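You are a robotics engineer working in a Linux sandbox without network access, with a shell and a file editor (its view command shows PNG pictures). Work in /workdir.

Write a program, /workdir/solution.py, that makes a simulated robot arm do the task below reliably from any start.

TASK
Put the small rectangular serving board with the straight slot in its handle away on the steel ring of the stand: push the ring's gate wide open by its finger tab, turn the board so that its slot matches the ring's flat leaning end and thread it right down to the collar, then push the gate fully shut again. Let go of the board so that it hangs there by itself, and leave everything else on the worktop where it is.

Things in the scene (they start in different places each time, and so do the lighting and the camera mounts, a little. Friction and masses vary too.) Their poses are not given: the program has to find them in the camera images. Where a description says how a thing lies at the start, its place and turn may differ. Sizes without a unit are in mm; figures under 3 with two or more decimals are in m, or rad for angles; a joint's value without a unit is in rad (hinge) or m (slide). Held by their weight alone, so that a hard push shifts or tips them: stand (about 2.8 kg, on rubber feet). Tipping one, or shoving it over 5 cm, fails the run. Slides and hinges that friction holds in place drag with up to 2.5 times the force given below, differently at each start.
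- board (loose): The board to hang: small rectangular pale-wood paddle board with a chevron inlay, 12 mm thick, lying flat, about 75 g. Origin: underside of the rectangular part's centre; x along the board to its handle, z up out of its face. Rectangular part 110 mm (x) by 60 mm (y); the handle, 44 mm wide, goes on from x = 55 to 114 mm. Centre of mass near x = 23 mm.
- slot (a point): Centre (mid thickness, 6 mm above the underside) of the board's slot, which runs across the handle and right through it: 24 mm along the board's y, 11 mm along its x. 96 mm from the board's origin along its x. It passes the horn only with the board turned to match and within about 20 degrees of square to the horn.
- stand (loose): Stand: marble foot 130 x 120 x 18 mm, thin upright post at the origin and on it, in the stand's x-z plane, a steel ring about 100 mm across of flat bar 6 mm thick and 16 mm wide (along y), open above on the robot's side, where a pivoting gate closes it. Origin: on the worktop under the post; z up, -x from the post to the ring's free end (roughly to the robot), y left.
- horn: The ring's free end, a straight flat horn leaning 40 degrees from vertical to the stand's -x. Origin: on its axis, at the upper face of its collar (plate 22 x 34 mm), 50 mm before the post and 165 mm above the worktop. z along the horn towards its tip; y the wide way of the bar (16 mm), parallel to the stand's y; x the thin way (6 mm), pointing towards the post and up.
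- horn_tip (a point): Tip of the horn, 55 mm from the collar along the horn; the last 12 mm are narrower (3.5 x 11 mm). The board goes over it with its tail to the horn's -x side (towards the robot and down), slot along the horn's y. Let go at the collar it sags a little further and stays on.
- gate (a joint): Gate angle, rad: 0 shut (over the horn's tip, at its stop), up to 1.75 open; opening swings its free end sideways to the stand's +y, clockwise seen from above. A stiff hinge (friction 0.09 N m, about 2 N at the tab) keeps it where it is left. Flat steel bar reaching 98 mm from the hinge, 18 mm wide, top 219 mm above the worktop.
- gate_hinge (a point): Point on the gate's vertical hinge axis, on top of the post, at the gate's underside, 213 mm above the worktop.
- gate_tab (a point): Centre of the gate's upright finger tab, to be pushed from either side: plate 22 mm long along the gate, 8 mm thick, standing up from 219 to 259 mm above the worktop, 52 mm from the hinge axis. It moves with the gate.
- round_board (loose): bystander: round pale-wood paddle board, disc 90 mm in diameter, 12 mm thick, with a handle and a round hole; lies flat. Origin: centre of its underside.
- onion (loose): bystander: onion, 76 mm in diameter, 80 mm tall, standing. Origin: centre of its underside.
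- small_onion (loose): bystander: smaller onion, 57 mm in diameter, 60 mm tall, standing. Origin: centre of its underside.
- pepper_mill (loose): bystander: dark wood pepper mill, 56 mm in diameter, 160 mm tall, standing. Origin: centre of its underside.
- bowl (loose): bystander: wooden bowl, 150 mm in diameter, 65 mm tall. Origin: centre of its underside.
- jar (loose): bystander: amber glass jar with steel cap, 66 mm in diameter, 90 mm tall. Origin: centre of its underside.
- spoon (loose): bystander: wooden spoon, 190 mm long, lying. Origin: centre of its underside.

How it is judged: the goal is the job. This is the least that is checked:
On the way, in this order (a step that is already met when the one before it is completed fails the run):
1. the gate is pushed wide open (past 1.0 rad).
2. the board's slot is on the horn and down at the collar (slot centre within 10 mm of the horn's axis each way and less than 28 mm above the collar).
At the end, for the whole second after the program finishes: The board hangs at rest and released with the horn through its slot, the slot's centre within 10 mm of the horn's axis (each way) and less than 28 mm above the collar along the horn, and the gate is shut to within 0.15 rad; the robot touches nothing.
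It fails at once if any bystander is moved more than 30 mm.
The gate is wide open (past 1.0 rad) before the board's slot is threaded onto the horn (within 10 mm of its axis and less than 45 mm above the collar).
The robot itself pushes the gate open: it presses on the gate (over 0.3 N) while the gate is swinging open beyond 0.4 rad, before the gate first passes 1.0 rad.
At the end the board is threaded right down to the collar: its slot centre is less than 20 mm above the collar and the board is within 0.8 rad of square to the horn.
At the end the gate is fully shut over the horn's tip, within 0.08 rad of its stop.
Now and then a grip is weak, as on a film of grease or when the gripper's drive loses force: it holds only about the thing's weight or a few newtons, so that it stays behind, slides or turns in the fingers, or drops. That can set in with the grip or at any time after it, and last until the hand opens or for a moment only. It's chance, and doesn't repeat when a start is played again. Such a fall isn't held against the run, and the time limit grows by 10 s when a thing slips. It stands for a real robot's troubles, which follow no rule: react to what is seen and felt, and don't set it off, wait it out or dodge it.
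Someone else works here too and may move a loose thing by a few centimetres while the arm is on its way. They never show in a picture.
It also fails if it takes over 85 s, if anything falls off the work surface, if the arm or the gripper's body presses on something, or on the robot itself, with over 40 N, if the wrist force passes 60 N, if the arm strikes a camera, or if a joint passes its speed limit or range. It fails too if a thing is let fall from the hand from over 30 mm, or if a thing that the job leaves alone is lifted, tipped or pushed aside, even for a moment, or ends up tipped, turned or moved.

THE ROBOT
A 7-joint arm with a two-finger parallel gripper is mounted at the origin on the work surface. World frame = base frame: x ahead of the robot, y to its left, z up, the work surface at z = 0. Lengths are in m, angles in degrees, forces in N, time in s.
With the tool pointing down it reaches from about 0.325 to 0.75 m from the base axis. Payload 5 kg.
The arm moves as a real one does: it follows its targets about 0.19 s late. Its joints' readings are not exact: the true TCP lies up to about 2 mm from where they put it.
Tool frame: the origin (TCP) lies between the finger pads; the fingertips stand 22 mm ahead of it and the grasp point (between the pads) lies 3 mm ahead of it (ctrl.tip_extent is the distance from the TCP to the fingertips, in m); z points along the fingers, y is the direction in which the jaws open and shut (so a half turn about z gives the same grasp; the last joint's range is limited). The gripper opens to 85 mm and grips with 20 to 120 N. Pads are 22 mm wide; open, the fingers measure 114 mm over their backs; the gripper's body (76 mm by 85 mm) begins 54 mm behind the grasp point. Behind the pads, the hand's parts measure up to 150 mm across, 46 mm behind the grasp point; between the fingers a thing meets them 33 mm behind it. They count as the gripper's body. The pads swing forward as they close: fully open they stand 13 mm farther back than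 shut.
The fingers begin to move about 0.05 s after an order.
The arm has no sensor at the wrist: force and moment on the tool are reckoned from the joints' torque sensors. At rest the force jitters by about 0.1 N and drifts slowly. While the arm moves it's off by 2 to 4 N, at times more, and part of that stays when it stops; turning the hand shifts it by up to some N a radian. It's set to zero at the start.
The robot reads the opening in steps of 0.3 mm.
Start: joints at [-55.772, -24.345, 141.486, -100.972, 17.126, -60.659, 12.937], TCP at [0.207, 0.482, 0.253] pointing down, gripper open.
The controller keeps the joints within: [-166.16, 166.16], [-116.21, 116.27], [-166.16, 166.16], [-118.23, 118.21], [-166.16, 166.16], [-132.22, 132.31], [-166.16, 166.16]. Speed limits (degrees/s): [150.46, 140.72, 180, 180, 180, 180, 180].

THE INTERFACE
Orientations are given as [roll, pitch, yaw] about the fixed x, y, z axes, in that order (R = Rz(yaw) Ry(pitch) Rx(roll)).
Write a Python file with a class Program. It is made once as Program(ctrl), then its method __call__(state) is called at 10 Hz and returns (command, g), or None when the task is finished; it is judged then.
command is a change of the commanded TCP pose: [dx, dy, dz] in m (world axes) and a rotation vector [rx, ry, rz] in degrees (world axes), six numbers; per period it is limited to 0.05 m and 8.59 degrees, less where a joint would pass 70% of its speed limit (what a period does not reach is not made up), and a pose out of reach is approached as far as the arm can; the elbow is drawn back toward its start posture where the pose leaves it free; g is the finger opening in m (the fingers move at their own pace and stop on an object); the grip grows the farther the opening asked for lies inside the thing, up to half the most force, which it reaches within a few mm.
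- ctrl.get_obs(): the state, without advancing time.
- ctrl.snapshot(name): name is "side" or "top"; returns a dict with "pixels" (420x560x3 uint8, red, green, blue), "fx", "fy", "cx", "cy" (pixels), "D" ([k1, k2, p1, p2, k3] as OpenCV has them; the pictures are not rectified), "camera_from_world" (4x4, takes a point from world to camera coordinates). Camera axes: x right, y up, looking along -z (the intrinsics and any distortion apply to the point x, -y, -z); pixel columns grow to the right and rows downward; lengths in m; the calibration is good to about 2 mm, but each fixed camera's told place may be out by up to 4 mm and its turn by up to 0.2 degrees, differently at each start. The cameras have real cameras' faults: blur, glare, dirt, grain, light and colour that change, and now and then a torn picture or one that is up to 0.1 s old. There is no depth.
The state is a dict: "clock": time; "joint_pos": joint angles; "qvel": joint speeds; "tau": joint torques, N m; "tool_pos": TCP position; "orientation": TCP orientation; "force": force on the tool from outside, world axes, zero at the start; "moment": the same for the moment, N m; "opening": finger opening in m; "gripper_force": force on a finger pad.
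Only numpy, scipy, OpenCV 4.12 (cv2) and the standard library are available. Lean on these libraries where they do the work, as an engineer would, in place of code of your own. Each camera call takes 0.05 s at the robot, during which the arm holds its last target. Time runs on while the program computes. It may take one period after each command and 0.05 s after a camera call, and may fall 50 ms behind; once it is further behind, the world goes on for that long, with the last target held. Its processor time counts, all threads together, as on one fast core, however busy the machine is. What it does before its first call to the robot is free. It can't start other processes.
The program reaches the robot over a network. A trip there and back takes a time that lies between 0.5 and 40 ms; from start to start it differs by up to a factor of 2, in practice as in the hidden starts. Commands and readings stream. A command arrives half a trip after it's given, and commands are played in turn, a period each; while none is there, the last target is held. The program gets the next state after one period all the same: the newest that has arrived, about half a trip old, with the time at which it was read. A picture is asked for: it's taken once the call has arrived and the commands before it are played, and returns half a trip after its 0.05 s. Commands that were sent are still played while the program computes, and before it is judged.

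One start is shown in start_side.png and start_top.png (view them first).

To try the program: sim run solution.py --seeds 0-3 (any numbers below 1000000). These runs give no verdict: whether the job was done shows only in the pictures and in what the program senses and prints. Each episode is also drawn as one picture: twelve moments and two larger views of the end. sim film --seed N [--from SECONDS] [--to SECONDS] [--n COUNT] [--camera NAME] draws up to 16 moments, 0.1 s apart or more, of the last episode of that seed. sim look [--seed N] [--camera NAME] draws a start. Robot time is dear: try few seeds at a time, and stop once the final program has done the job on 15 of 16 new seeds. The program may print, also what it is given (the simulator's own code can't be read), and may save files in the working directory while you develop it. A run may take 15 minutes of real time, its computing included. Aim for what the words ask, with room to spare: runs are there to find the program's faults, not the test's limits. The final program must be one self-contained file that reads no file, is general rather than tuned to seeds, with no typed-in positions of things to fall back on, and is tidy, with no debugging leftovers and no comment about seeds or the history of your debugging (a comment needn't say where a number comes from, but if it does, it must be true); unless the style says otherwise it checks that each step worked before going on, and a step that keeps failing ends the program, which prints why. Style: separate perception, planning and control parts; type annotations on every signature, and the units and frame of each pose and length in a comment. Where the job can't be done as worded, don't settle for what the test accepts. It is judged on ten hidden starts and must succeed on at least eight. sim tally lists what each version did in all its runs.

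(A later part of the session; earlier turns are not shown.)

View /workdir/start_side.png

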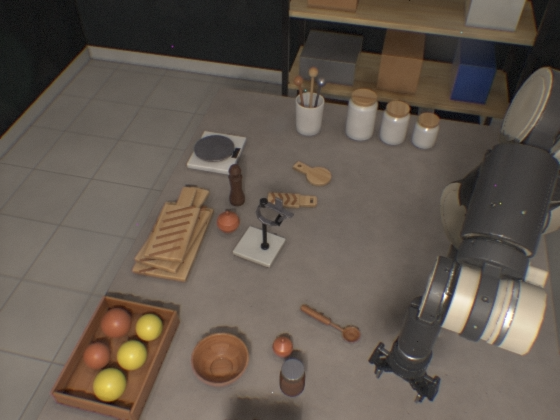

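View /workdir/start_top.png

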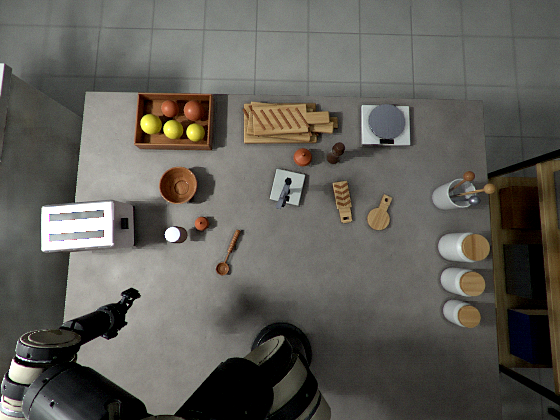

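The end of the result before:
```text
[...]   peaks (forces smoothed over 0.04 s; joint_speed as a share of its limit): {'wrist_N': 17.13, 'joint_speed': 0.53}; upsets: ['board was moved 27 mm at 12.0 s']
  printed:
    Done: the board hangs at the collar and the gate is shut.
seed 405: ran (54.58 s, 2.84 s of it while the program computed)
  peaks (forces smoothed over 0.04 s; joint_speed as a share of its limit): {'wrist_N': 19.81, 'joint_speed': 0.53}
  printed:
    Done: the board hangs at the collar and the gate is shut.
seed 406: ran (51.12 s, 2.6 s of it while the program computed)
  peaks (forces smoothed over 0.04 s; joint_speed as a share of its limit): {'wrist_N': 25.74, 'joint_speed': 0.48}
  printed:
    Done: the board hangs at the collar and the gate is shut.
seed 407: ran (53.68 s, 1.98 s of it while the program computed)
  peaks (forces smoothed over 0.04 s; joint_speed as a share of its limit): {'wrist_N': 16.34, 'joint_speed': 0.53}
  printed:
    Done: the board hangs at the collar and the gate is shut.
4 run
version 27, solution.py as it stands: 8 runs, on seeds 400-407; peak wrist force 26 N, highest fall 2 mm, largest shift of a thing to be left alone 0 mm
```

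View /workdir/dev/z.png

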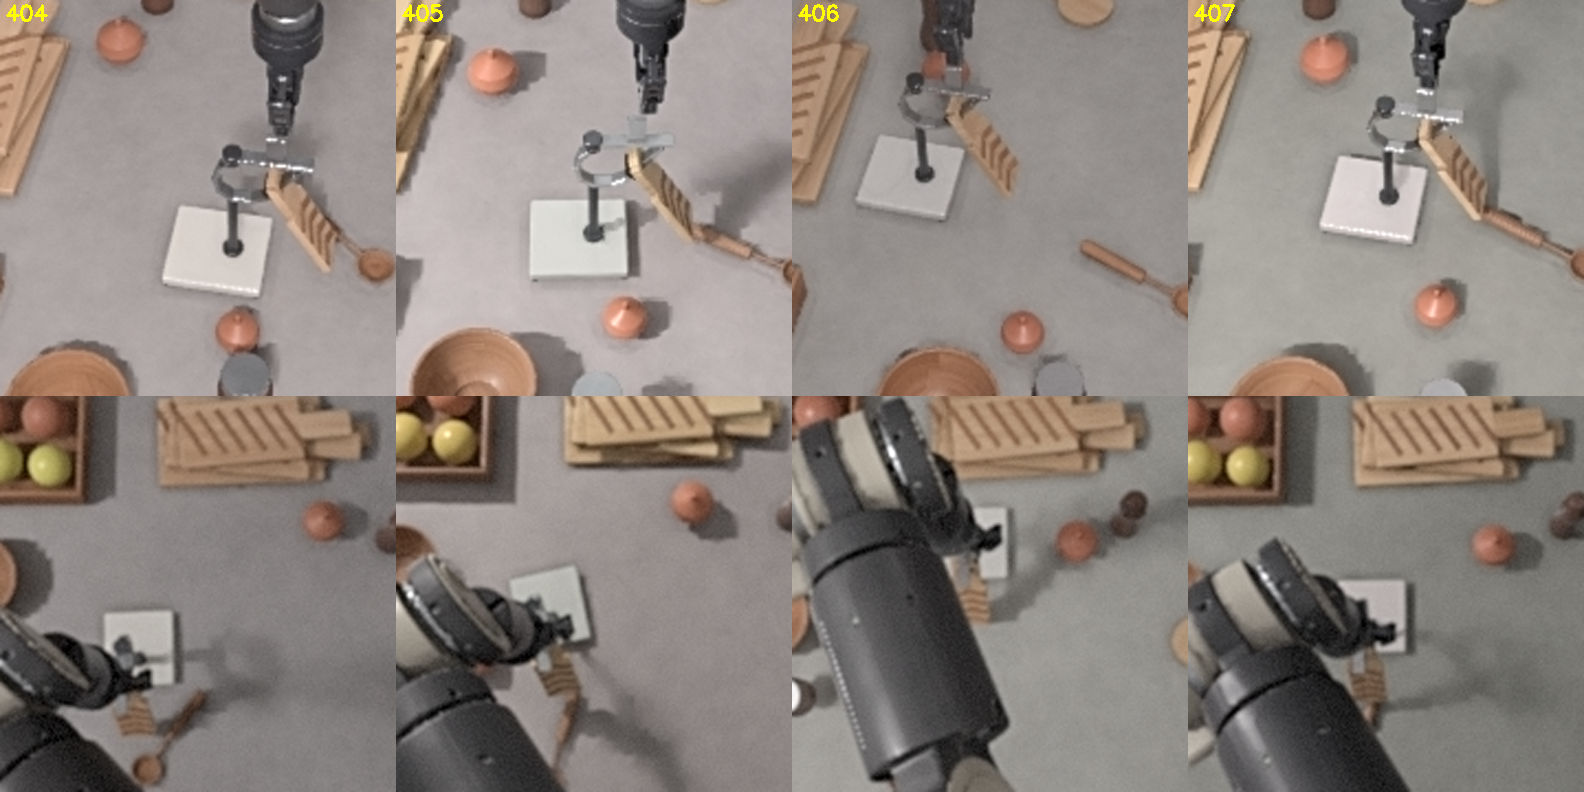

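```bash
cd /workdir && sim run solution.py --seeds 408-411 | grep -v drawn; python3 dev/ends.py 408 409 410 411; sim tally | tail -1
```

View /workdir/dev/z.png

```text
seed 408: ran (44.51 s, 2.54 s of it while the program computed)
  peaks (forces smoothed over 0.04 s; joint_speed as a share of its limit): {'wrist_N': 9.81, 'joint_speed': 0.54}; upsets: ['board was moved 26 mm at 11.6 s']
  printed:
    Done: the board hangs at the collar and the gate is shut.
seed 409: ran (49.33 s, 2.56 s of it while the program computed)
  peaks (forces smoothed over 0.04 s; joint_speed as a share of its limit): {'wrist_N': 27.96, 'joint_speed': 0.51}
  printed:
    Done: the board hangs at the collar and the gate is shut.
seed 410: ran (50.31 s, 3.12 s of it while the program computed)
  peaks (forces smoothed over 0.04 s; joint_speed as a share of its limit): {'wrist_N': 18.99, 'joint_speed': 0.51}
  printed:
    Done: the board hangs at the collar and the gate is shut.
seed 411: stopped at 85.00 s: out of time (85.0 s, 4.34 s of it while the program computed)
  peaks (forces smoothed over 0.04 s; joint_speed as a share of its limit): {'wrist_N': 25.76, 'joint_speed': 0.47}; upsets: ['board was moved 29 mm at 11.7 s']
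  printed:
    The board has moved in the fingers.
4 run
version 27, solution.py as it stands: 12 runs, on seeds 400-411; peak wrist force 28 N, highest fall 3 mm, largest shift of a thing to be left alone 0 mm
```

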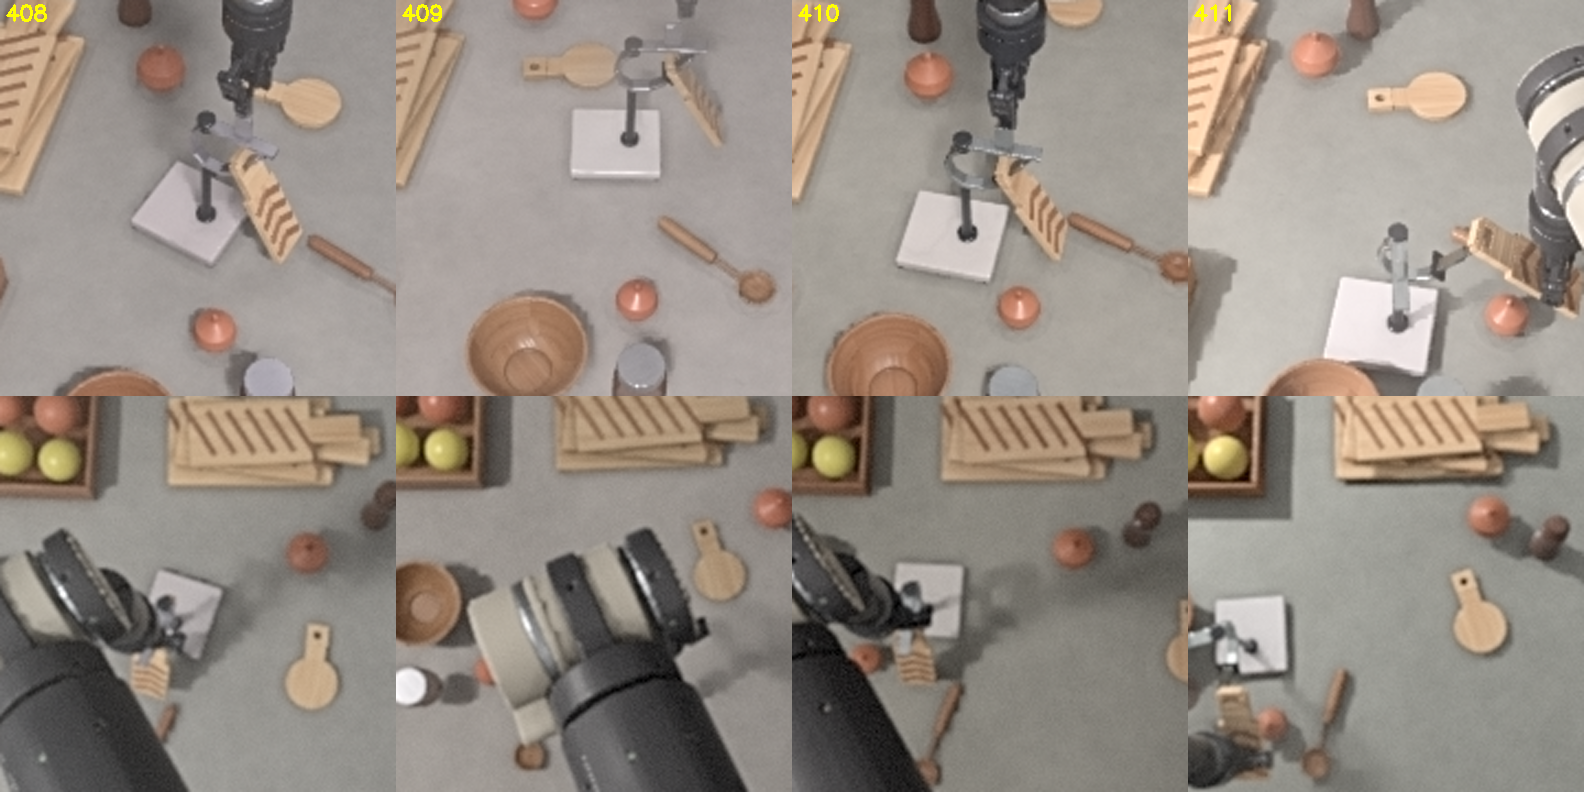

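```bash
cd /workdir && cat > dev/stop2.py <<'E'
_t3=Threading.run
def _t4(self):
    r=yield from _t3(self)
    if not r:raise TaskError('dev stop')
    return r
Threading.run=_t4
E
dev/go 411 dev/stop2.py | cut -c1-170; k=$(grep -oP 'log \K\d+' dev/last.txt); python3 - $k <<'E'
import sys,os,pickle
k=sys.argv[1];L=pickle.load(open(f'dev/runs/{k}.pkl','rb'));n=len(L['fits']);os.system(f'python3 dev/big.py {k} 0 {n-2} {n-1}')
E
```

View /workdir/dev/z.png

```text
seed 411: ran (51.06 s, 2.61 s of it while the program computed)
  peaks (forces smoothed over 0.04 s; joint_speed as a share of its limit): {'wrist_N': 25.81, 'joint_speed': 0.52}; upsets: ['board was moved 29 mm at 11.5 s']
      4.2       find_stand [525.2 308.    8.7]
      5.5   8.5 swing_gate 2.3397639021277428 [-99 -49 133 -71  35 -74 117]
     12.1       find_board [ 489.8 -229.7  -75.4] 0.83
      9.3  12.1 hover_over_board  [-162  -44  153  -94   25  -49   56]
     12.1       transfer [ 416.  -190.5  -12. ] Grip(along=0.023, lean=np.float64(0.0), flipped=False, roll=0) 0.04
     12.1  15.6 grasp True [-164  -51  158 -100   31  -34   50]
     17.7  18.0 ease_grip  [-158  -42  164 -117   27  -25   -3]
     20.1       find_board [ 411.2 -190.6  -11.9] 0.74
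     19.1  20.1 hover_over_board  [-153  -34  153 -112   25  -42   -3]
     20.1  24.2 grasp True [-165  -72  155  -70   30  -85   -6]
    The board slipped out of the fingers.
     25.7       find_board [ 408.7 -193.1  -10.5] 0.76
     24.6  25.7 check_board False [-163  -61  150  -72   28  -95   -5]
     27.3       find_board [ 408.7 -193.5  -11.3] 0.76
     25.7  27.3 hover_over_board  [-150  -37  146 -112   32  -45  -13]
     27.3  31.5 grasp True [-164  -73  153  -70   31  -85   -7]
     35.4       find_stand [525.4 308.1   9.2]
     35.4       find_raised_board [ -3.2  15.8 -11.7] 1.3
     35.4       measure_grip [-2.4 20.6 -7.3]
    plan 40 [[1.0, -3.0], [2.0, -9.0], [5.0, -6.0], [5.0, -9.0]]
     43.9       centre 0 False [2.7 1.2]
     46.9       centre 1 False [ 2.7 -8.2]
     35.4  49.7 THREAD False [ 2.7 -8.2] peak 3.3 [ -70  -25  129 -117   23  -58   42]
    Stopped: dev stop.
    log 39989
1 run
```

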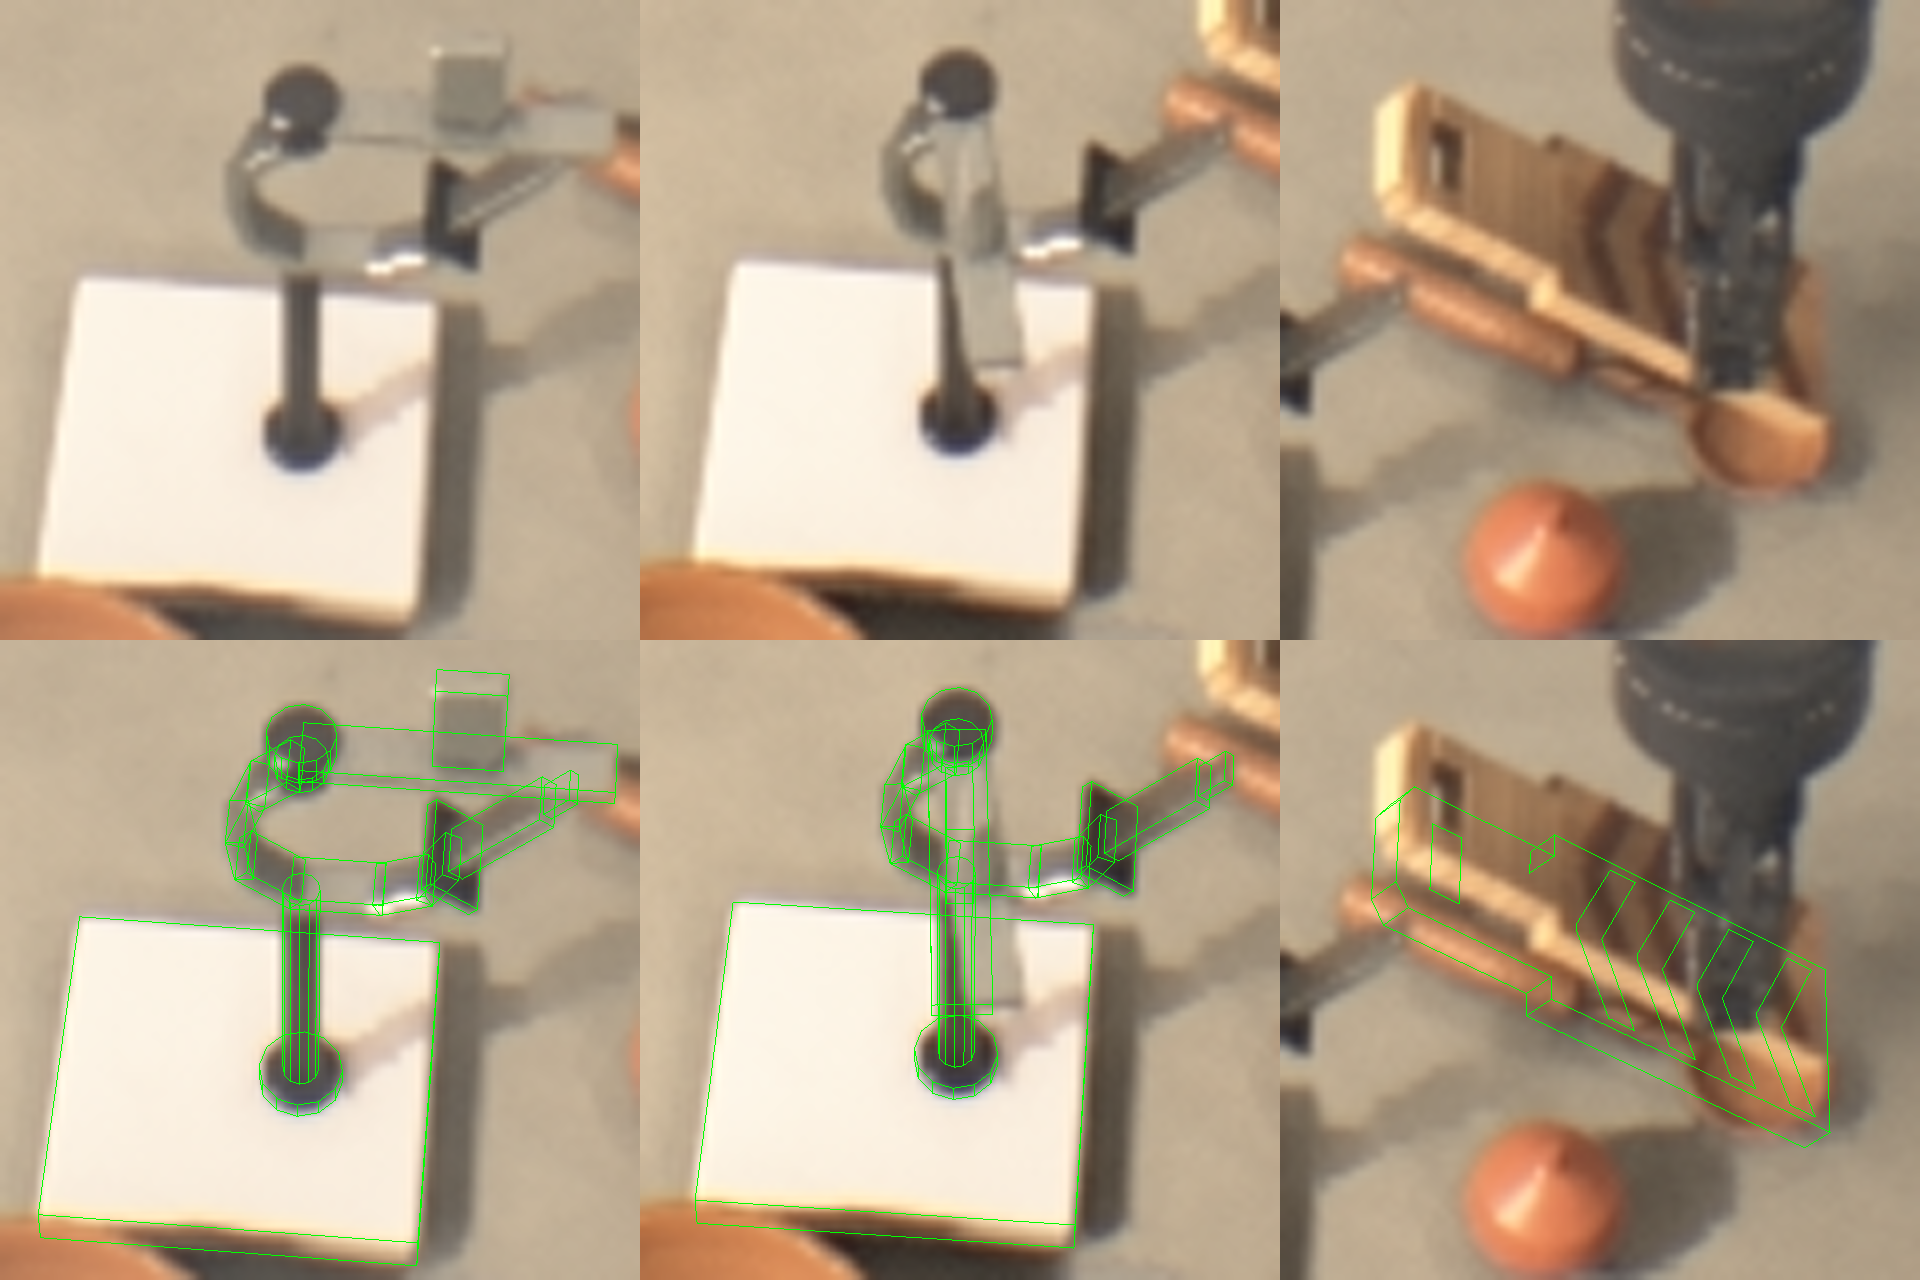

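```bash
cd /workdir && cp solution.py dev/v27.py && PYTHONPATH=dev python3 - <<'E'
from ed import *
between("        warm = self.woodiness(view, hidden)\n        shades","        score, *rough = max(matches)",'''        warm = np.clip(view.warmth(), 0, 0.8).astype(np.float32)
        shades = np.array([0.0] + [{"inlay": 1.5, "slot": 0.5}.get(n, 1.0) for n in self.board.names[1:]], np.float32)
        unlikely = 0.1 * np.sum((np.indices((2 * reach + 1,) * 2) / reach - 1) ** 2, axis=0)  # of each shift
        matches = []
        for pitch in pitches:
            frame = pivot @ pose(pitch=pitch) @ in_pivot
            patch = Patch(view, self.board, frame, hidden)
            pattern = cv2.GaussianBlur(patch.coverage(frame) @ shades, (0, 0), view.blur)
            # Where other wood lies behind it, warmth does not tell whether the board is there.
            telling = ndimage.binary_dilation(pattern > 0.5, iterations=5) & patch.visible
            telling &= ~self.bystanders[view.name][patch.window]
            scores = cv2.matchTemplate(np.pad(pattern, reach), warm[patch.window], cv2.TM_CCOEFF_NORMED,
                                       mask=telling.astype(np.float32))
            _, score, _, offset = cv2.minMaxLoc(np.nan_to_num(scores, posinf=0, neginf=0) - unlikely)
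            score *= min(1, 5 * patch.visible[pattern > 0.5].mean())  # a sliver beside the hand would match anything
            matches.append((score, *np.linalg.solve(to_pixels, np.subtract(reach, offset)), pitch))
''')
rep('''        window = np.s_[self.corner[1]:far[1], self.corner[0]:far[0]]
        self.image, self.visible = view.image[window], ~hidden[window]''','''        self.window = np.s_[self.corner[1]:far[1], self.corner[0]:far[0]]
        self.image, self.visible = view.image[self.window], ~hidden[self.window]''')
save()
E
cat > dev/stress.py <<'E'
import sys,pickle,glob,os,importlib,multiprocessing as mp;sys.path[:0]=['/workdir','/workdir/dev']
import v27,solution as S
from solution import *
cv2.setNumThreads(1);np.set_printoptions(precision=1,suppress=True,linewidth=220)
class C:
    def snapshot(s,n):return s.d[n]
def one(f):
    D=pickle.load(open(f,'rb'));out=[]
    if 'thread' not in D or 'looks' not in D:return out
    c=C();c.d=dict(top=dict(D['looks'][0][2],pixels=D['looks'][0][1]),side=dict(D['looks'][1][2],pixels=D['looks'][1][1]))
    e=Perception(c);st0,b0,_=e.survey(0.);old=v27.Perception(c);by=e.bystanders['side'].copy();bg=D['looks'][1][1].astype('f4');v0=e.look()
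    lab,n=ndimage.label(by&(v0.silhouette((lambda m:(m.add_prism('a',rectangle(250,720,420),0,1),m)[1])(Mesh()).__class__ and (M:=Mesh(),M.add_prism('a',rectangle(250,720,420),0,1))[0] and (M,np.eye(4))))) if 0 else ndimage.label(by)
    obs=[(i,ndimage.center_of_mass(lab==i)) for i in range(1,n+1) if 150<(lab==i).sum()<2200];obs=[o for o in obs if 150<o[1][0]<380 and 200<o[1][1]<400]
    g=min(HANGING_GRIPS,key=lambda g:np.abs(g.tool()-D['thread'][0][2]).sum());rng=np.random.default_rng(0)
    for j,l in enumerate(D['looks']):
        t=float(l[0]);s=min(D['log'],key=lambda x:abs(x[1]['clock']-t))[1]
        held=t>0 and abs(s['opening']-.058)<.003 and l[4][2,3]>.17;hung=j==len(D['looks'])-2 and D['log'][-2][0]=='shut_gate'
        if not(held or hung):continue
        c.d['side']=dict(l[2],pixels=l[1]);v=e.look();v.from_world=l[3];v.eye=inv(l[3])[:3,3];hand=(e.hand,l[4]);e.bystanders['side']=by
        if held:
            b=l[4]@inv(g.tool());m=lambda P:P.measure_grip(v,b,b@g.pivot(),hand)[0]
        else:
            st=e.find_stand(v,1.48,st0,[hand]);m=lambda P:P.find_hung_board(v,st,hand)
        ref,o=m(e),m(old);fm=lambda x:None if x is None else np.array([x*1e3]).ravel()
        if ref is None:out.append((os.path.basename(f),t,'held' if held else 'hung',None,fm(o)));continue
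        B=pose(*ref)@b if held else on_horn(st,ref,-.39)
        front=ndimage.binary_erosion(v.silhouette((e.board,B)))|v.silhouette(hand);base=v.image.copy();ctr=v.project(transform(B,np.array([.07,0,.006])));en,eo=[],[]
        for k in range(10):
            i,cm=obs[rng.integers(len(obs))];d=np.round(ctr[::-1]-cm+rng.normal(0,11,2)).astype(int);mk=np.roll(lab==i,d,(0,1))
            gain=np.median(base[150:380,200:400],(0,1))/np.median(bg[150:380,200:400],(0,1));a=(mk*(1-cv2.GaussianBlur(front.astype('f4'),(0,0),.6)))[...,None]
            v.image=(base*(1-a)+a*gain*np.roll(bg,d,(0,1))).astype('f4');e.bystanders['side']=by|mk
            for P,E in((e,en),(old,eo)):x=m(P);E.append(99 if x is None else np.linalg.norm(x-ref)*1e3)
        out.append((os.path.basename(f),t,'held' if held else 'hung',fm(ref),fm(o),'new',np.sort(en)[-3:],'old',np.sort(eo)[-3:]))
    return out
with mp.Pool(4) as P:
    for o in P.map(one,sorted(glob.glob('/workdir/dev/runs/*.pkl'),key=os.path.getmtime)):
        for x in o:print(*x)
E
OMP_NUM_THREADS=1 python3 dev/stress.py
```

```text
50885.pkl 50.6 held [-0.9 -1.7 -2.6] [-0.9 -1.7 -2.6] new [0.4 0.5 0.5] old [0.4 0.5 0.5]
50885.pkl 68.6 hung [-1.6] [-1.5] new [0.5 0.8 0.9] old [0.7 0.8 0.9]
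75601.pkl 26.3 held [ 4.4 -1.7 -1.9] [ 4.3 -1.8 -1.9] new [0.4 0.5 0.6] old [ 0.6 99.  99. ]
75601.pkl 40.5 hung [6.2] [6.2] new [0.1 0.1 0.1] old [0.1 0.1 0.1]
10283.pkl 23.5 held [-1.  -3.4 -1.9] [-1.  -3.4 -1.9] new [0.3 0.3 0.4] old [0.3 0.3 0.4]
10283.pkl 37.0 hung [3.6] [3.6] new [0.6 0.7 0.8] old [0.6 0.7 0.8]
76448.pkl 26.6 held [-4.2 -1.1 -3.6] [-4.2 -1.1 -3.6] new [0.4 0.4 0.4] old [0.3 0.4 0.4]
76448.pkl 41.3 hung [3.8] [3.1] new [0.6 0.7 0.8] old [0.7 0.8 1.2]
62303.pkl 24.7 held [-1.4 -1.8 -2.4] [-1.4 -1.8 -2.4] new [1.1 1.7 2.6] old [2.  2.4 2.7]
62303.pkl 38.8 hung [4.8] [4.8] new [0.4 0.5 0.5] old [0.3 0.4 0.5]
61557.pkl 22.8 held [ 1.5 -0.1 -2.6] [ 1.5 -0.1 -2.6] new [1.1 1.1 2.3] old [99. 99. 99.]
61557.pkl 36.8 hung [4.2] [4.1] new [0.1 0.2 0.5] old [0.1 0.3 0.3]
9414.pkl 25.6 held [-0.6 -1.6 -2.5] [-0.6 -1.6 -2.5] new [2.5 3.4 5.6] old [1.3 1.3 4.3]
9414.pkl 39.5 hung [4.2] [4.2] new [0.4 0.4 0.5] old [0.3 0.4 0.5]
26892.pkl 25.0 held [ 1.6 -0.1 -2.5] [ 1.6 -0.1 -2.5] new [0.7 1.2 1.3] old [ 5.1  9.7 99. ]
45182.pkl 19.0 held [-5.4  1.  -4.4] [-5.4  1.  -4.4] new [0.9 1.  1.7] old [ 1.   1.2 99. ]
45182.pkl 34.7 held None None
45182.pkl 47.2 held [ 0.  -2.7 -2. ] [ 0.  -2.6 -2. ] new [0.8 0.8 0.8] old [0.8 1.  1. ]
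45182.pkl 61.1 hung [0.7] [0.7] new [0.6 0.8 0.9] old [0.5 0.6 0.8]
36535.pkl 18.6 held [-2.5  2.3 -4. ] [-2.5  2.3 -4. ] new [0.2 0.2 0.4] old [0.2 0.2 0.4]
36535.pkl 32.8 held [-3.1  2.8 -4.3] [-3.1  2.8 -4.3] new [0.3 0.3 0.4] old [0.3 0.4 0.4]
36535.pkl 45.3 hung [4.8] [4.8] new [0.1 0.1 0.1] old [0.2 0.2 0.2]
46033.pkl 26.5 held [-0.1  0.9 -2.5] [-0.1  0.9 -2.5] new [0.4 0.5 0.9] old [0.4 0.4 0.8]
46033.pkl 44.6 hung [6.1] [6.1] new [0.6 0.7 1.2] old [0.6 0.6 0.9]
35279.pkl 24.6 held [ 1.7  0.4 -2.6] [ 1.6  0.3 -2.5] new [0.4 0.4 0.4] old [0.4 0.6 0.7]
35279.pkl 39.7 held [ 1.1 -0.1 -2.5] [ 1.1 -0.1 -2.5] new [0.2 0.5 0.7] old [0.4 0.7 3.1]
35279.pkl 53.8 hung [4.9] [5.] new [0.1 0.3 0.3] old [0.3 0.3 0.3]
77877.pkl 25.8 held [ 0.5 -3.2 -1.9] [ 0.6 -3.1 -1.9] new [0.7 0.8 1.2] old [ 0.8  1.3 99. ]
77877.pkl 40.1 hung [4.3] [4.3] new [0.2 0.2 0.3] old [0.2 0.2 0.3]
16121.pkl 19.5 held [ 1.1  1.1 -2.6] [ 1.   1.  -2.6] new [0.5 0.6 0.6] old [ 0.5  0.5 99. ]
16121.pkl 33.1 hung [4.9] [4.9] new [0.2 0.2 0.3] old [0.1 0.2 0.3]
94632.pkl 26.1 held [-1.1 -4.9 -1.7] [-1.1 -4.9 -1.7] new [0.2 0.3 1.3] old [0.2 0.3 0.9]
94632.pkl 40.1 hung [2.3] [2.3] new [0.5 0.6 0.7] old [0.5 0.5 0.6]
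39989.pkl 35.4 held [ 0.5 -0.5 -2.5] [-2.4 20.6 -7.3] new [ 0.2  0.3 11.2] old [99. 99. 99.]
```

```bash
cd /workdir && PYTHONPATH=dev python3 - <<'E'
from ed import *
rep('''            way = [] if attempt else [(self.raised(self.TRAVEL_HEIGHT), arm.CARRY), (pose(z=0.03) @ show, arm.CARRY)]
            yield from arm.move(*way, (show, arm.NEAR * 0.7))
''','''            above = pose(z=SHOW_HEADROOM) @ show  # also gives a second look another background
            way = [] if attempt else [(self.raised(self.TRAVEL_HEIGHT), arm.CARRY), (above, arm.CARRY)]
            yield from arm.move(*way, (above if attempt == 1 else show, arm.NEAR * 0.7))
''')
rep("self.overfold(pose(z=0.03) @ boards)","self.overfold(pose(z=SHOW_HEADROOM) @ boards)")
rep("HOVER_HEIGHT = 0.12","SHOW_HEADROOM = 0.03  # from how much higher it comes down to there, m\nHOVER_HEIGHT = 0.12")
save()
E
awk 'length>120{print FNR": "length}' solution.py; md5sum solution.py; sim run solution.py --seeds 411,500-503 | grep -v drawn; python3 dev/ends.py 411 500 501 502 503; sim tally | tail -1
```

View /workdir/dev/z.png

```text
8e6a7f9adf08639732e2692535076d90  solution.py
seed 411: ran (56.55 s, 3.0 s of it while the program computed)
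  peaks (forces smoothed over 0.04 s; joint_speed as a share of its limit): {'wrist_N': 25.82, 'joint_speed': 0.47}; upsets: ['board was moved 29 mm at 11.6 s']
  printed:
    Done: the board hangs at the collar and the gate is shut.
seed 500: ran (53.01 s, 2.74 s of it while the program computed)
  peaks (forces smoothed over 0.04 s; joint_speed as a share of its limit): {'wrist_N': 19.14, 'joint_speed': 0.52}; upsets: ['board was moved 22 mm at 12.9 s']
  printed:
    Done: the board hangs at the collar and the gate is shut.
seed 501: ran (52.18 s, 2.7 s of it while the program computed)
  peaks (forces smoothed over 0.04 s; joint_speed as a share of its limit): {'wrist_N': 19.13, 'joint_speed': 0.56}
  printed:
    Done: the board hangs at the collar and the gate is shut.
seed 502: ran (54.03 s, 2.77 s of it while the program computed)
  peaks (forces smoothed over 0.04 s; joint_speed as a share of its limit): {'wrist_N': 19.35, 'joint_speed': 0.51}; upsets: ['board was moved 20 mm at 11.4 s']
  printed:
    Done: the board hangs at the collar and the gate is shut.
seed 503: ran (58.72 s, 3.54 s of it while the program computed)
  peaks (forces smoothed over 0.04 s; joint_speed as a share of its limit): {'wrist_N': 23.14, 'joint_speed': 0.56}
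  printed:
    The board slipped out of the fingers.
    Done: the board hangs at the collar and the gate is shut.
5 run
version 29, solution.py as it stands: 5 runs, on seeds 411,500-503; peak wrist force 26 N, highest fall 2 mm, largest shift of a thing to be left alone 8 mm
```

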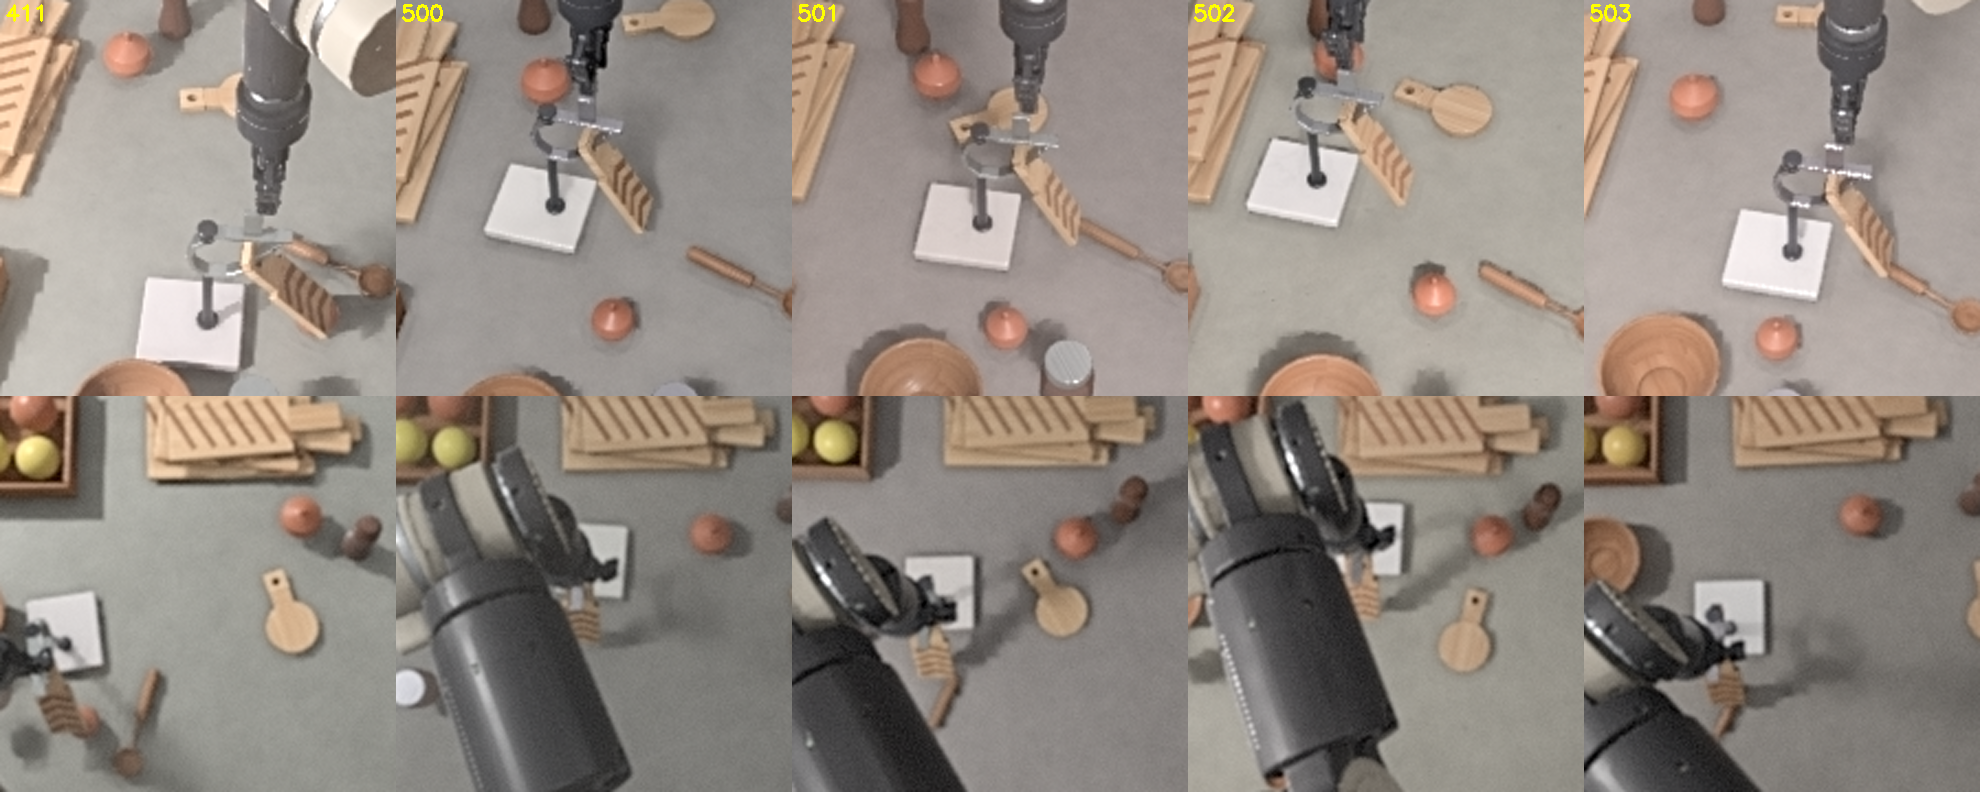

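```bash
cd /workdir && a=$(sim film --seed 411 --from 38.5 --to 46 --n 16 | cut -d' ' -f2); python3 - $a <<'E'
import sys,cv2,numpy as np
im=cv2.imread(sys.argv[1]);t=[]
for k in range(16):
    c=im[k//4*225:k//4*225+225,k%4*300:k%4*300+300];z=cv2.resize(c[135:195,135:195],None,fx=5,fy=5,interpolation=cv2.INTER_CUBIC);z[:14,:60]=c[:14,:60];t.append(z)
cv2.imwrite('dev/z.png',np.vstack([np.hstack(t[i*4:i*4+4]) for i in range(4)]))
E
```

View /workdir/dev/z.png

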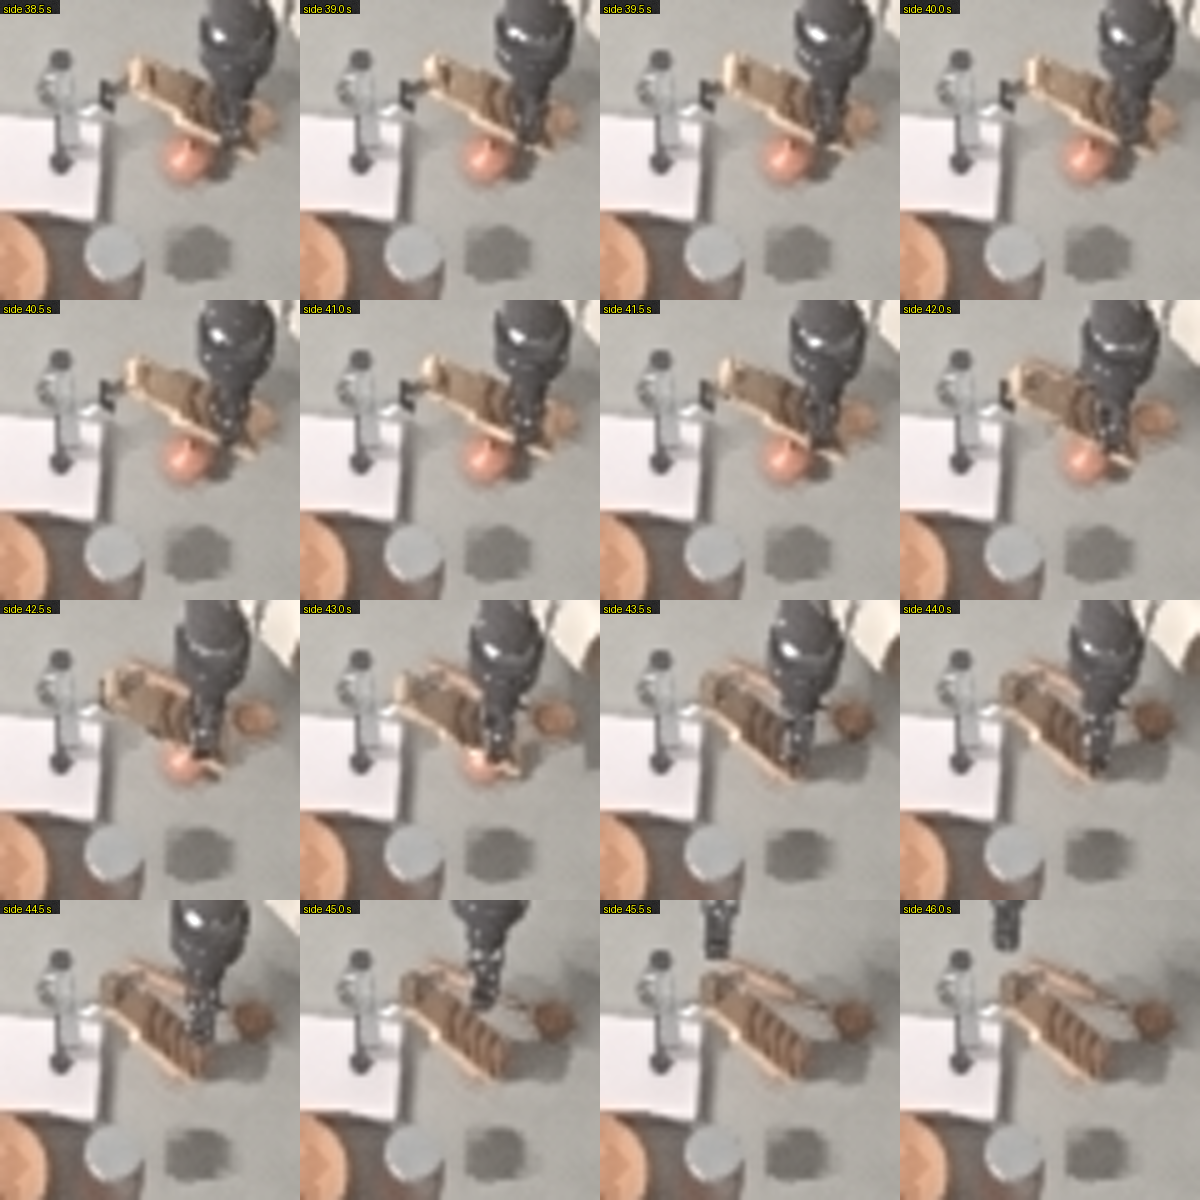

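```bash
cd /workdir && sim run solution.py --seeds 504-507 | grep -v drawn; python3 dev/ends.py 504 505 506 507; sim tally | tail -1
```

View /workdir/dev/z.png

```text
seed 504: ran (49.63 s, 2.85 s of it while the program computed)
  peaks (forces smoothed over 0.04 s; joint_speed as a share of its limit): {'wrist_N': 19.65, 'joint_speed': 0.52}
  printed:
    Done: the board hangs at the collar and the gate is shut.
seed 505: ran (52.94 s, 2.98 s of it while the program computed)
  peaks (forces smoothed over 0.04 s; joint_speed as a share of its limit): {'wrist_N': 15.42, 'joint_speed': 0.52}
  printed:
    Done: the board hangs at the collar and the gate is shut.
seed 506: ran (65.93 s, 5.9 s of it while the program computed)
  peaks (forces smoothed over 0.04 s; joint_speed as a share of its limit): {'wrist_N': 40.21, 'joint_speed': 0.55}; upsets: ['board was moved 34 mm at 11.8 s']
  printed:
    The grip does not hold.
    The grip does not hold.
    The grip does not hold.
    The grip does not hold.
    The grip does not hold.
    Stopped: the board could not be taken in the grip needed to hang it.
seed 507: ran (52.78 s, 3.29 s of it while the program computed)
  peaks (forces smoothed over 0.04 s; joint_speed as a share of its limit): {'wrist_N': 18.94, 'joint_speed': 0.51}
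  printed:
    Done: the board hangs at the collar and the gate is shut.
4 run
version 29, solution.py as it stands: 9 runs, on seeds 411,500-507; peak wrist force 40 N, highest fall 3 mm, largest shift of a thing to be left alone 8 mm
```

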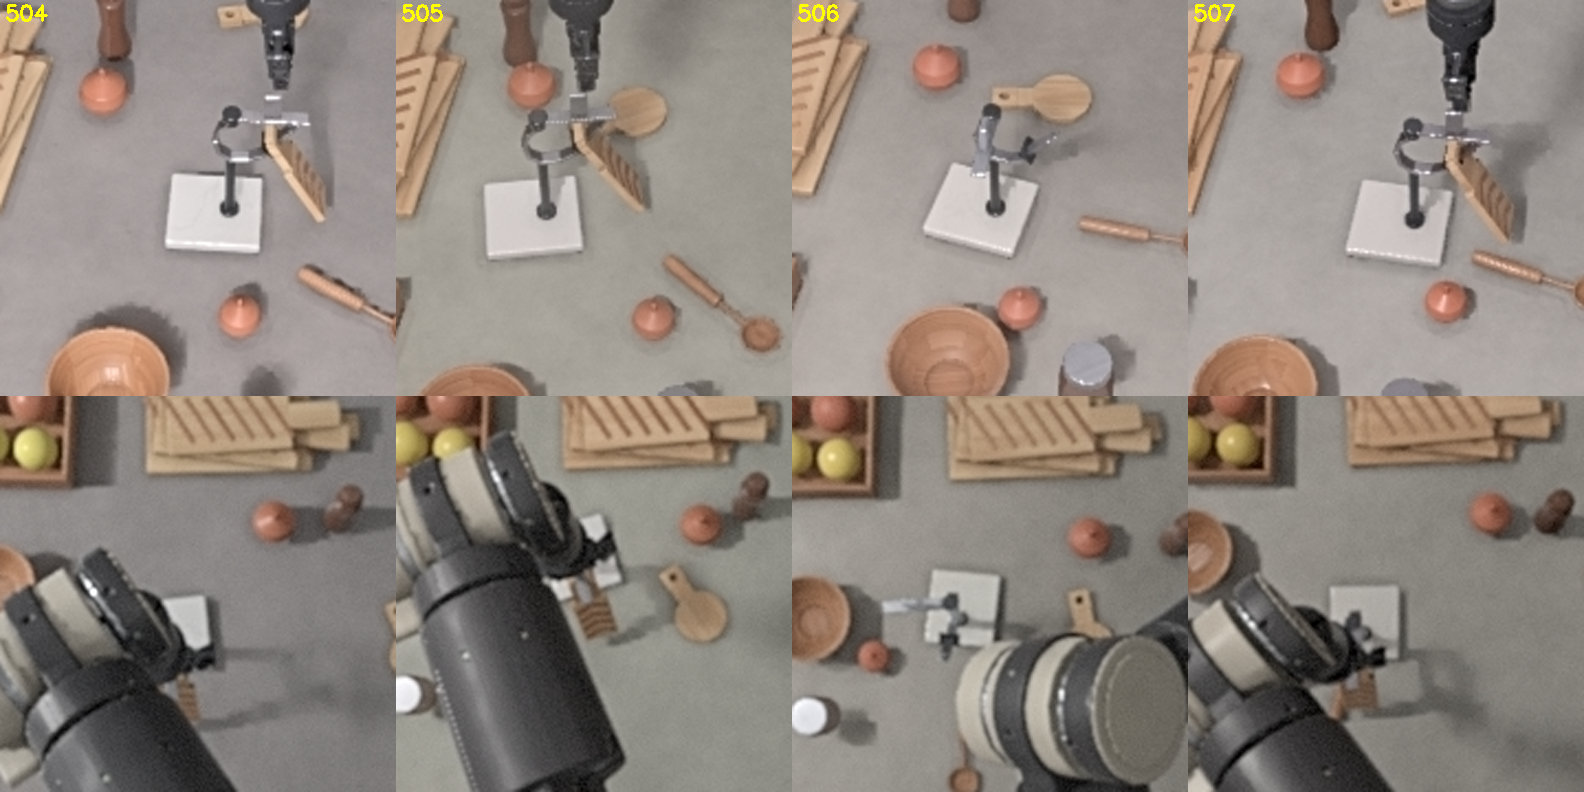

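```bash
cd /workdir && cp pics/$(ls -t pics | grep _506.png | head -1) dev/f506.png; cat > dev/stop3.py <<'E'
_g3=Job.grasp
def _g4(self,g):
    r=yield from _g3(self,g)
    if not r:self.eyes.look();raise TaskError('dev stop')
    return r
Job.grasp=_g4
E
dev/go 506 dev/stop3.py | cut -c1-170; k=$(grep -oP 'log \K\d+' dev/last.txt); python3 dev/tr.py $k 0 99 | tail -24 | cut -c1-120
```

View /workdir/dev/f506.png

```text
seed 506: ran (18.17 s, 2.17 s of it while the program computed)
  peaks (forces smoothed over 0.04 s; joint_speed as a share of its limit): {'wrist_N': 38.27, 'joint_speed': 0.55}; upsets: ['board was moved 34 mm at 12.0 s']
      4.6       find_stand [573.3 149.1  -5.6]
      6.1   9.1 swing_gate 1.3005512044765055 [-112  -47  131  -76   35  -72  114]
     12.7       find_board [ 427.1 -403.1   20.9] 0.79
      9.9  12.7 hover_over_board  [-164  -47  152  -97    8  -48  -32]
     12.7       transfer [ 435.  -308.6   39. ] Grip(along=0.023, lean=np.float64(0.2617993877991494), flipped=False, roll=-0.09) 0.04
    The grip does not hold.
     12.7  16.7 grasp False [-166  -68  139  -87   35  -49  -55]
    Stopped: dev stop.
    log 63384
1 run
14.4 grasp [ 454.3 -390.8   66.9] [ -2.1  -1.  -12.9] [ 0.2  0.9 -0.9] j80.0 o80.0 g0.0
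14.5 grasp [ 452.7 -390.9   63.2] [ -0.5  -0.9 -16.4] [ 0.   0.4 -0.2] j80.0 o80.0 g0.0
14.6 grasp [ 452.2 -391.2   58.6] [  0.   -0.6 -19. ] [ 0.1  1.3 -0.5] j80.0 o80.0 g0.0
14.7 grasp [ 452.2 -391.3   53.2] [ -0.   -0.5 -20. ] [0.8 0.1 0.9] j80.0 o80.0 g0.0
14.8 grasp [ 452.2 -391.5   46.7] [ -0.   -0.4 -18.1] [-0.4 -0.3 -0.4] j80.0 o80.0 g0.0
14.9 grasp [ 451.9 -391.6   39.7] [  0.3  -0.2 -13.9] [1.9 1.4 1. ] j80.0 o80.0 g0.0
15.0 grasp [ 451.4 -391.7   33.4] [ 0.8 -0.1 -8.6] [-0.5  0.5 -0.7] j80.0 o80.0 g0.0
15.1 grasp [ 451.3 -391.8   28.8] [ 1.  -0.1 -4. ] [0.3 0.6 0.8] j80.0 o80.0 g0.0
15.2 grasp [ 451.5 -391.8   26.4] [ 0.7 -0.1 -1.6] [0.2 0.7 1.7] j80.0 o80.0 g0.0
15.3 grasp [ 452.1 -391.6   25.7] [ 0.2 -0.2 -0.9] [0.4 0.8 2. ] j80.0 o80.0 g0.0
15.4 grasp [ 452.5 -391.6   25.6] [-0.3 -0.3 -0.8] [1.5 0.8 1.8] j68.0 o80.0 g0.0
15.5 grasp [ 452.6 -391.5   25.6] [-0.4 -0.3 -0.8] [ 1.4 -0.   1.5] j62.0 o76.5 g0.0
15.6 grasp [ 452.7 -391.5   25.5] [-0.5 -0.3 -0.8] [ 2.1 -1.4  3.3] j60.0 o64.6 g1.3
15.7 grasp [ 453.1 -392.2   26. ] [-0.9  0.4 -1.2] [ 1.1 -3.4 16.3] j59.3 o60.5 g8.1
15.8 grasp [ 453.3 -392.5   26.2] [-1.1  0.7 -0.4] [ 1.6 -3.4 16.4] j59.3 o59.5 g8.3
15.9 grasp [ 453.3 -392.6   26.2] [-1.1  0.7  0.6] [ 1.2 -2.8 15.7] j59.3 o59.5 g8.0
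16.0 grasp [ 453.3 -392.7   26.2] [-1.1  0.8  0.5] [ 1.3 -1.6 13.5] j59.3 o59.5 g7.0
16.1 grasp [ 453.4 -392.7   26.5] [-1.1  0.8  0.3] [ 0.6 -1.3  7.7] j59.3 o59.2 g3.9
16.2 grasp [ 453.3 -392.4   26.8] [-1.   0.6 -0.1] [-0.2 -0.4  2.5] j50.0 o59.2 g1.5
16.3 grasp [ 453.2 -392.4   27.1] [-1.   0.5 -0.4] [ 3.  -4.9 19.4] j50.0 o55.8 g10.2
16.4 grasp [ 452.5 -392.6   28.1] [-0.3  0.8 -1.4] [-2.   9.4 28.4] j50.0 o50.1 g14.6
16.5 grasp [ 452.6 -392.6   28.3] [-0.4  0.7 -1.5] [-4.   8.2 26.4] j80.0 o50.1 g13.7
16.6 grasp [ 452.6 -392.5   28.2] [-0.4  0.7 -1.4] [-0.3  1.4  1.4] j80.0 o53.5 g1.3
16.7  [ 452.7 -392.4   28. ] [-0.5  0.6 -1.2] [ 0.3  0.9 -0.9] j80.0 o67.7 g0.0
```

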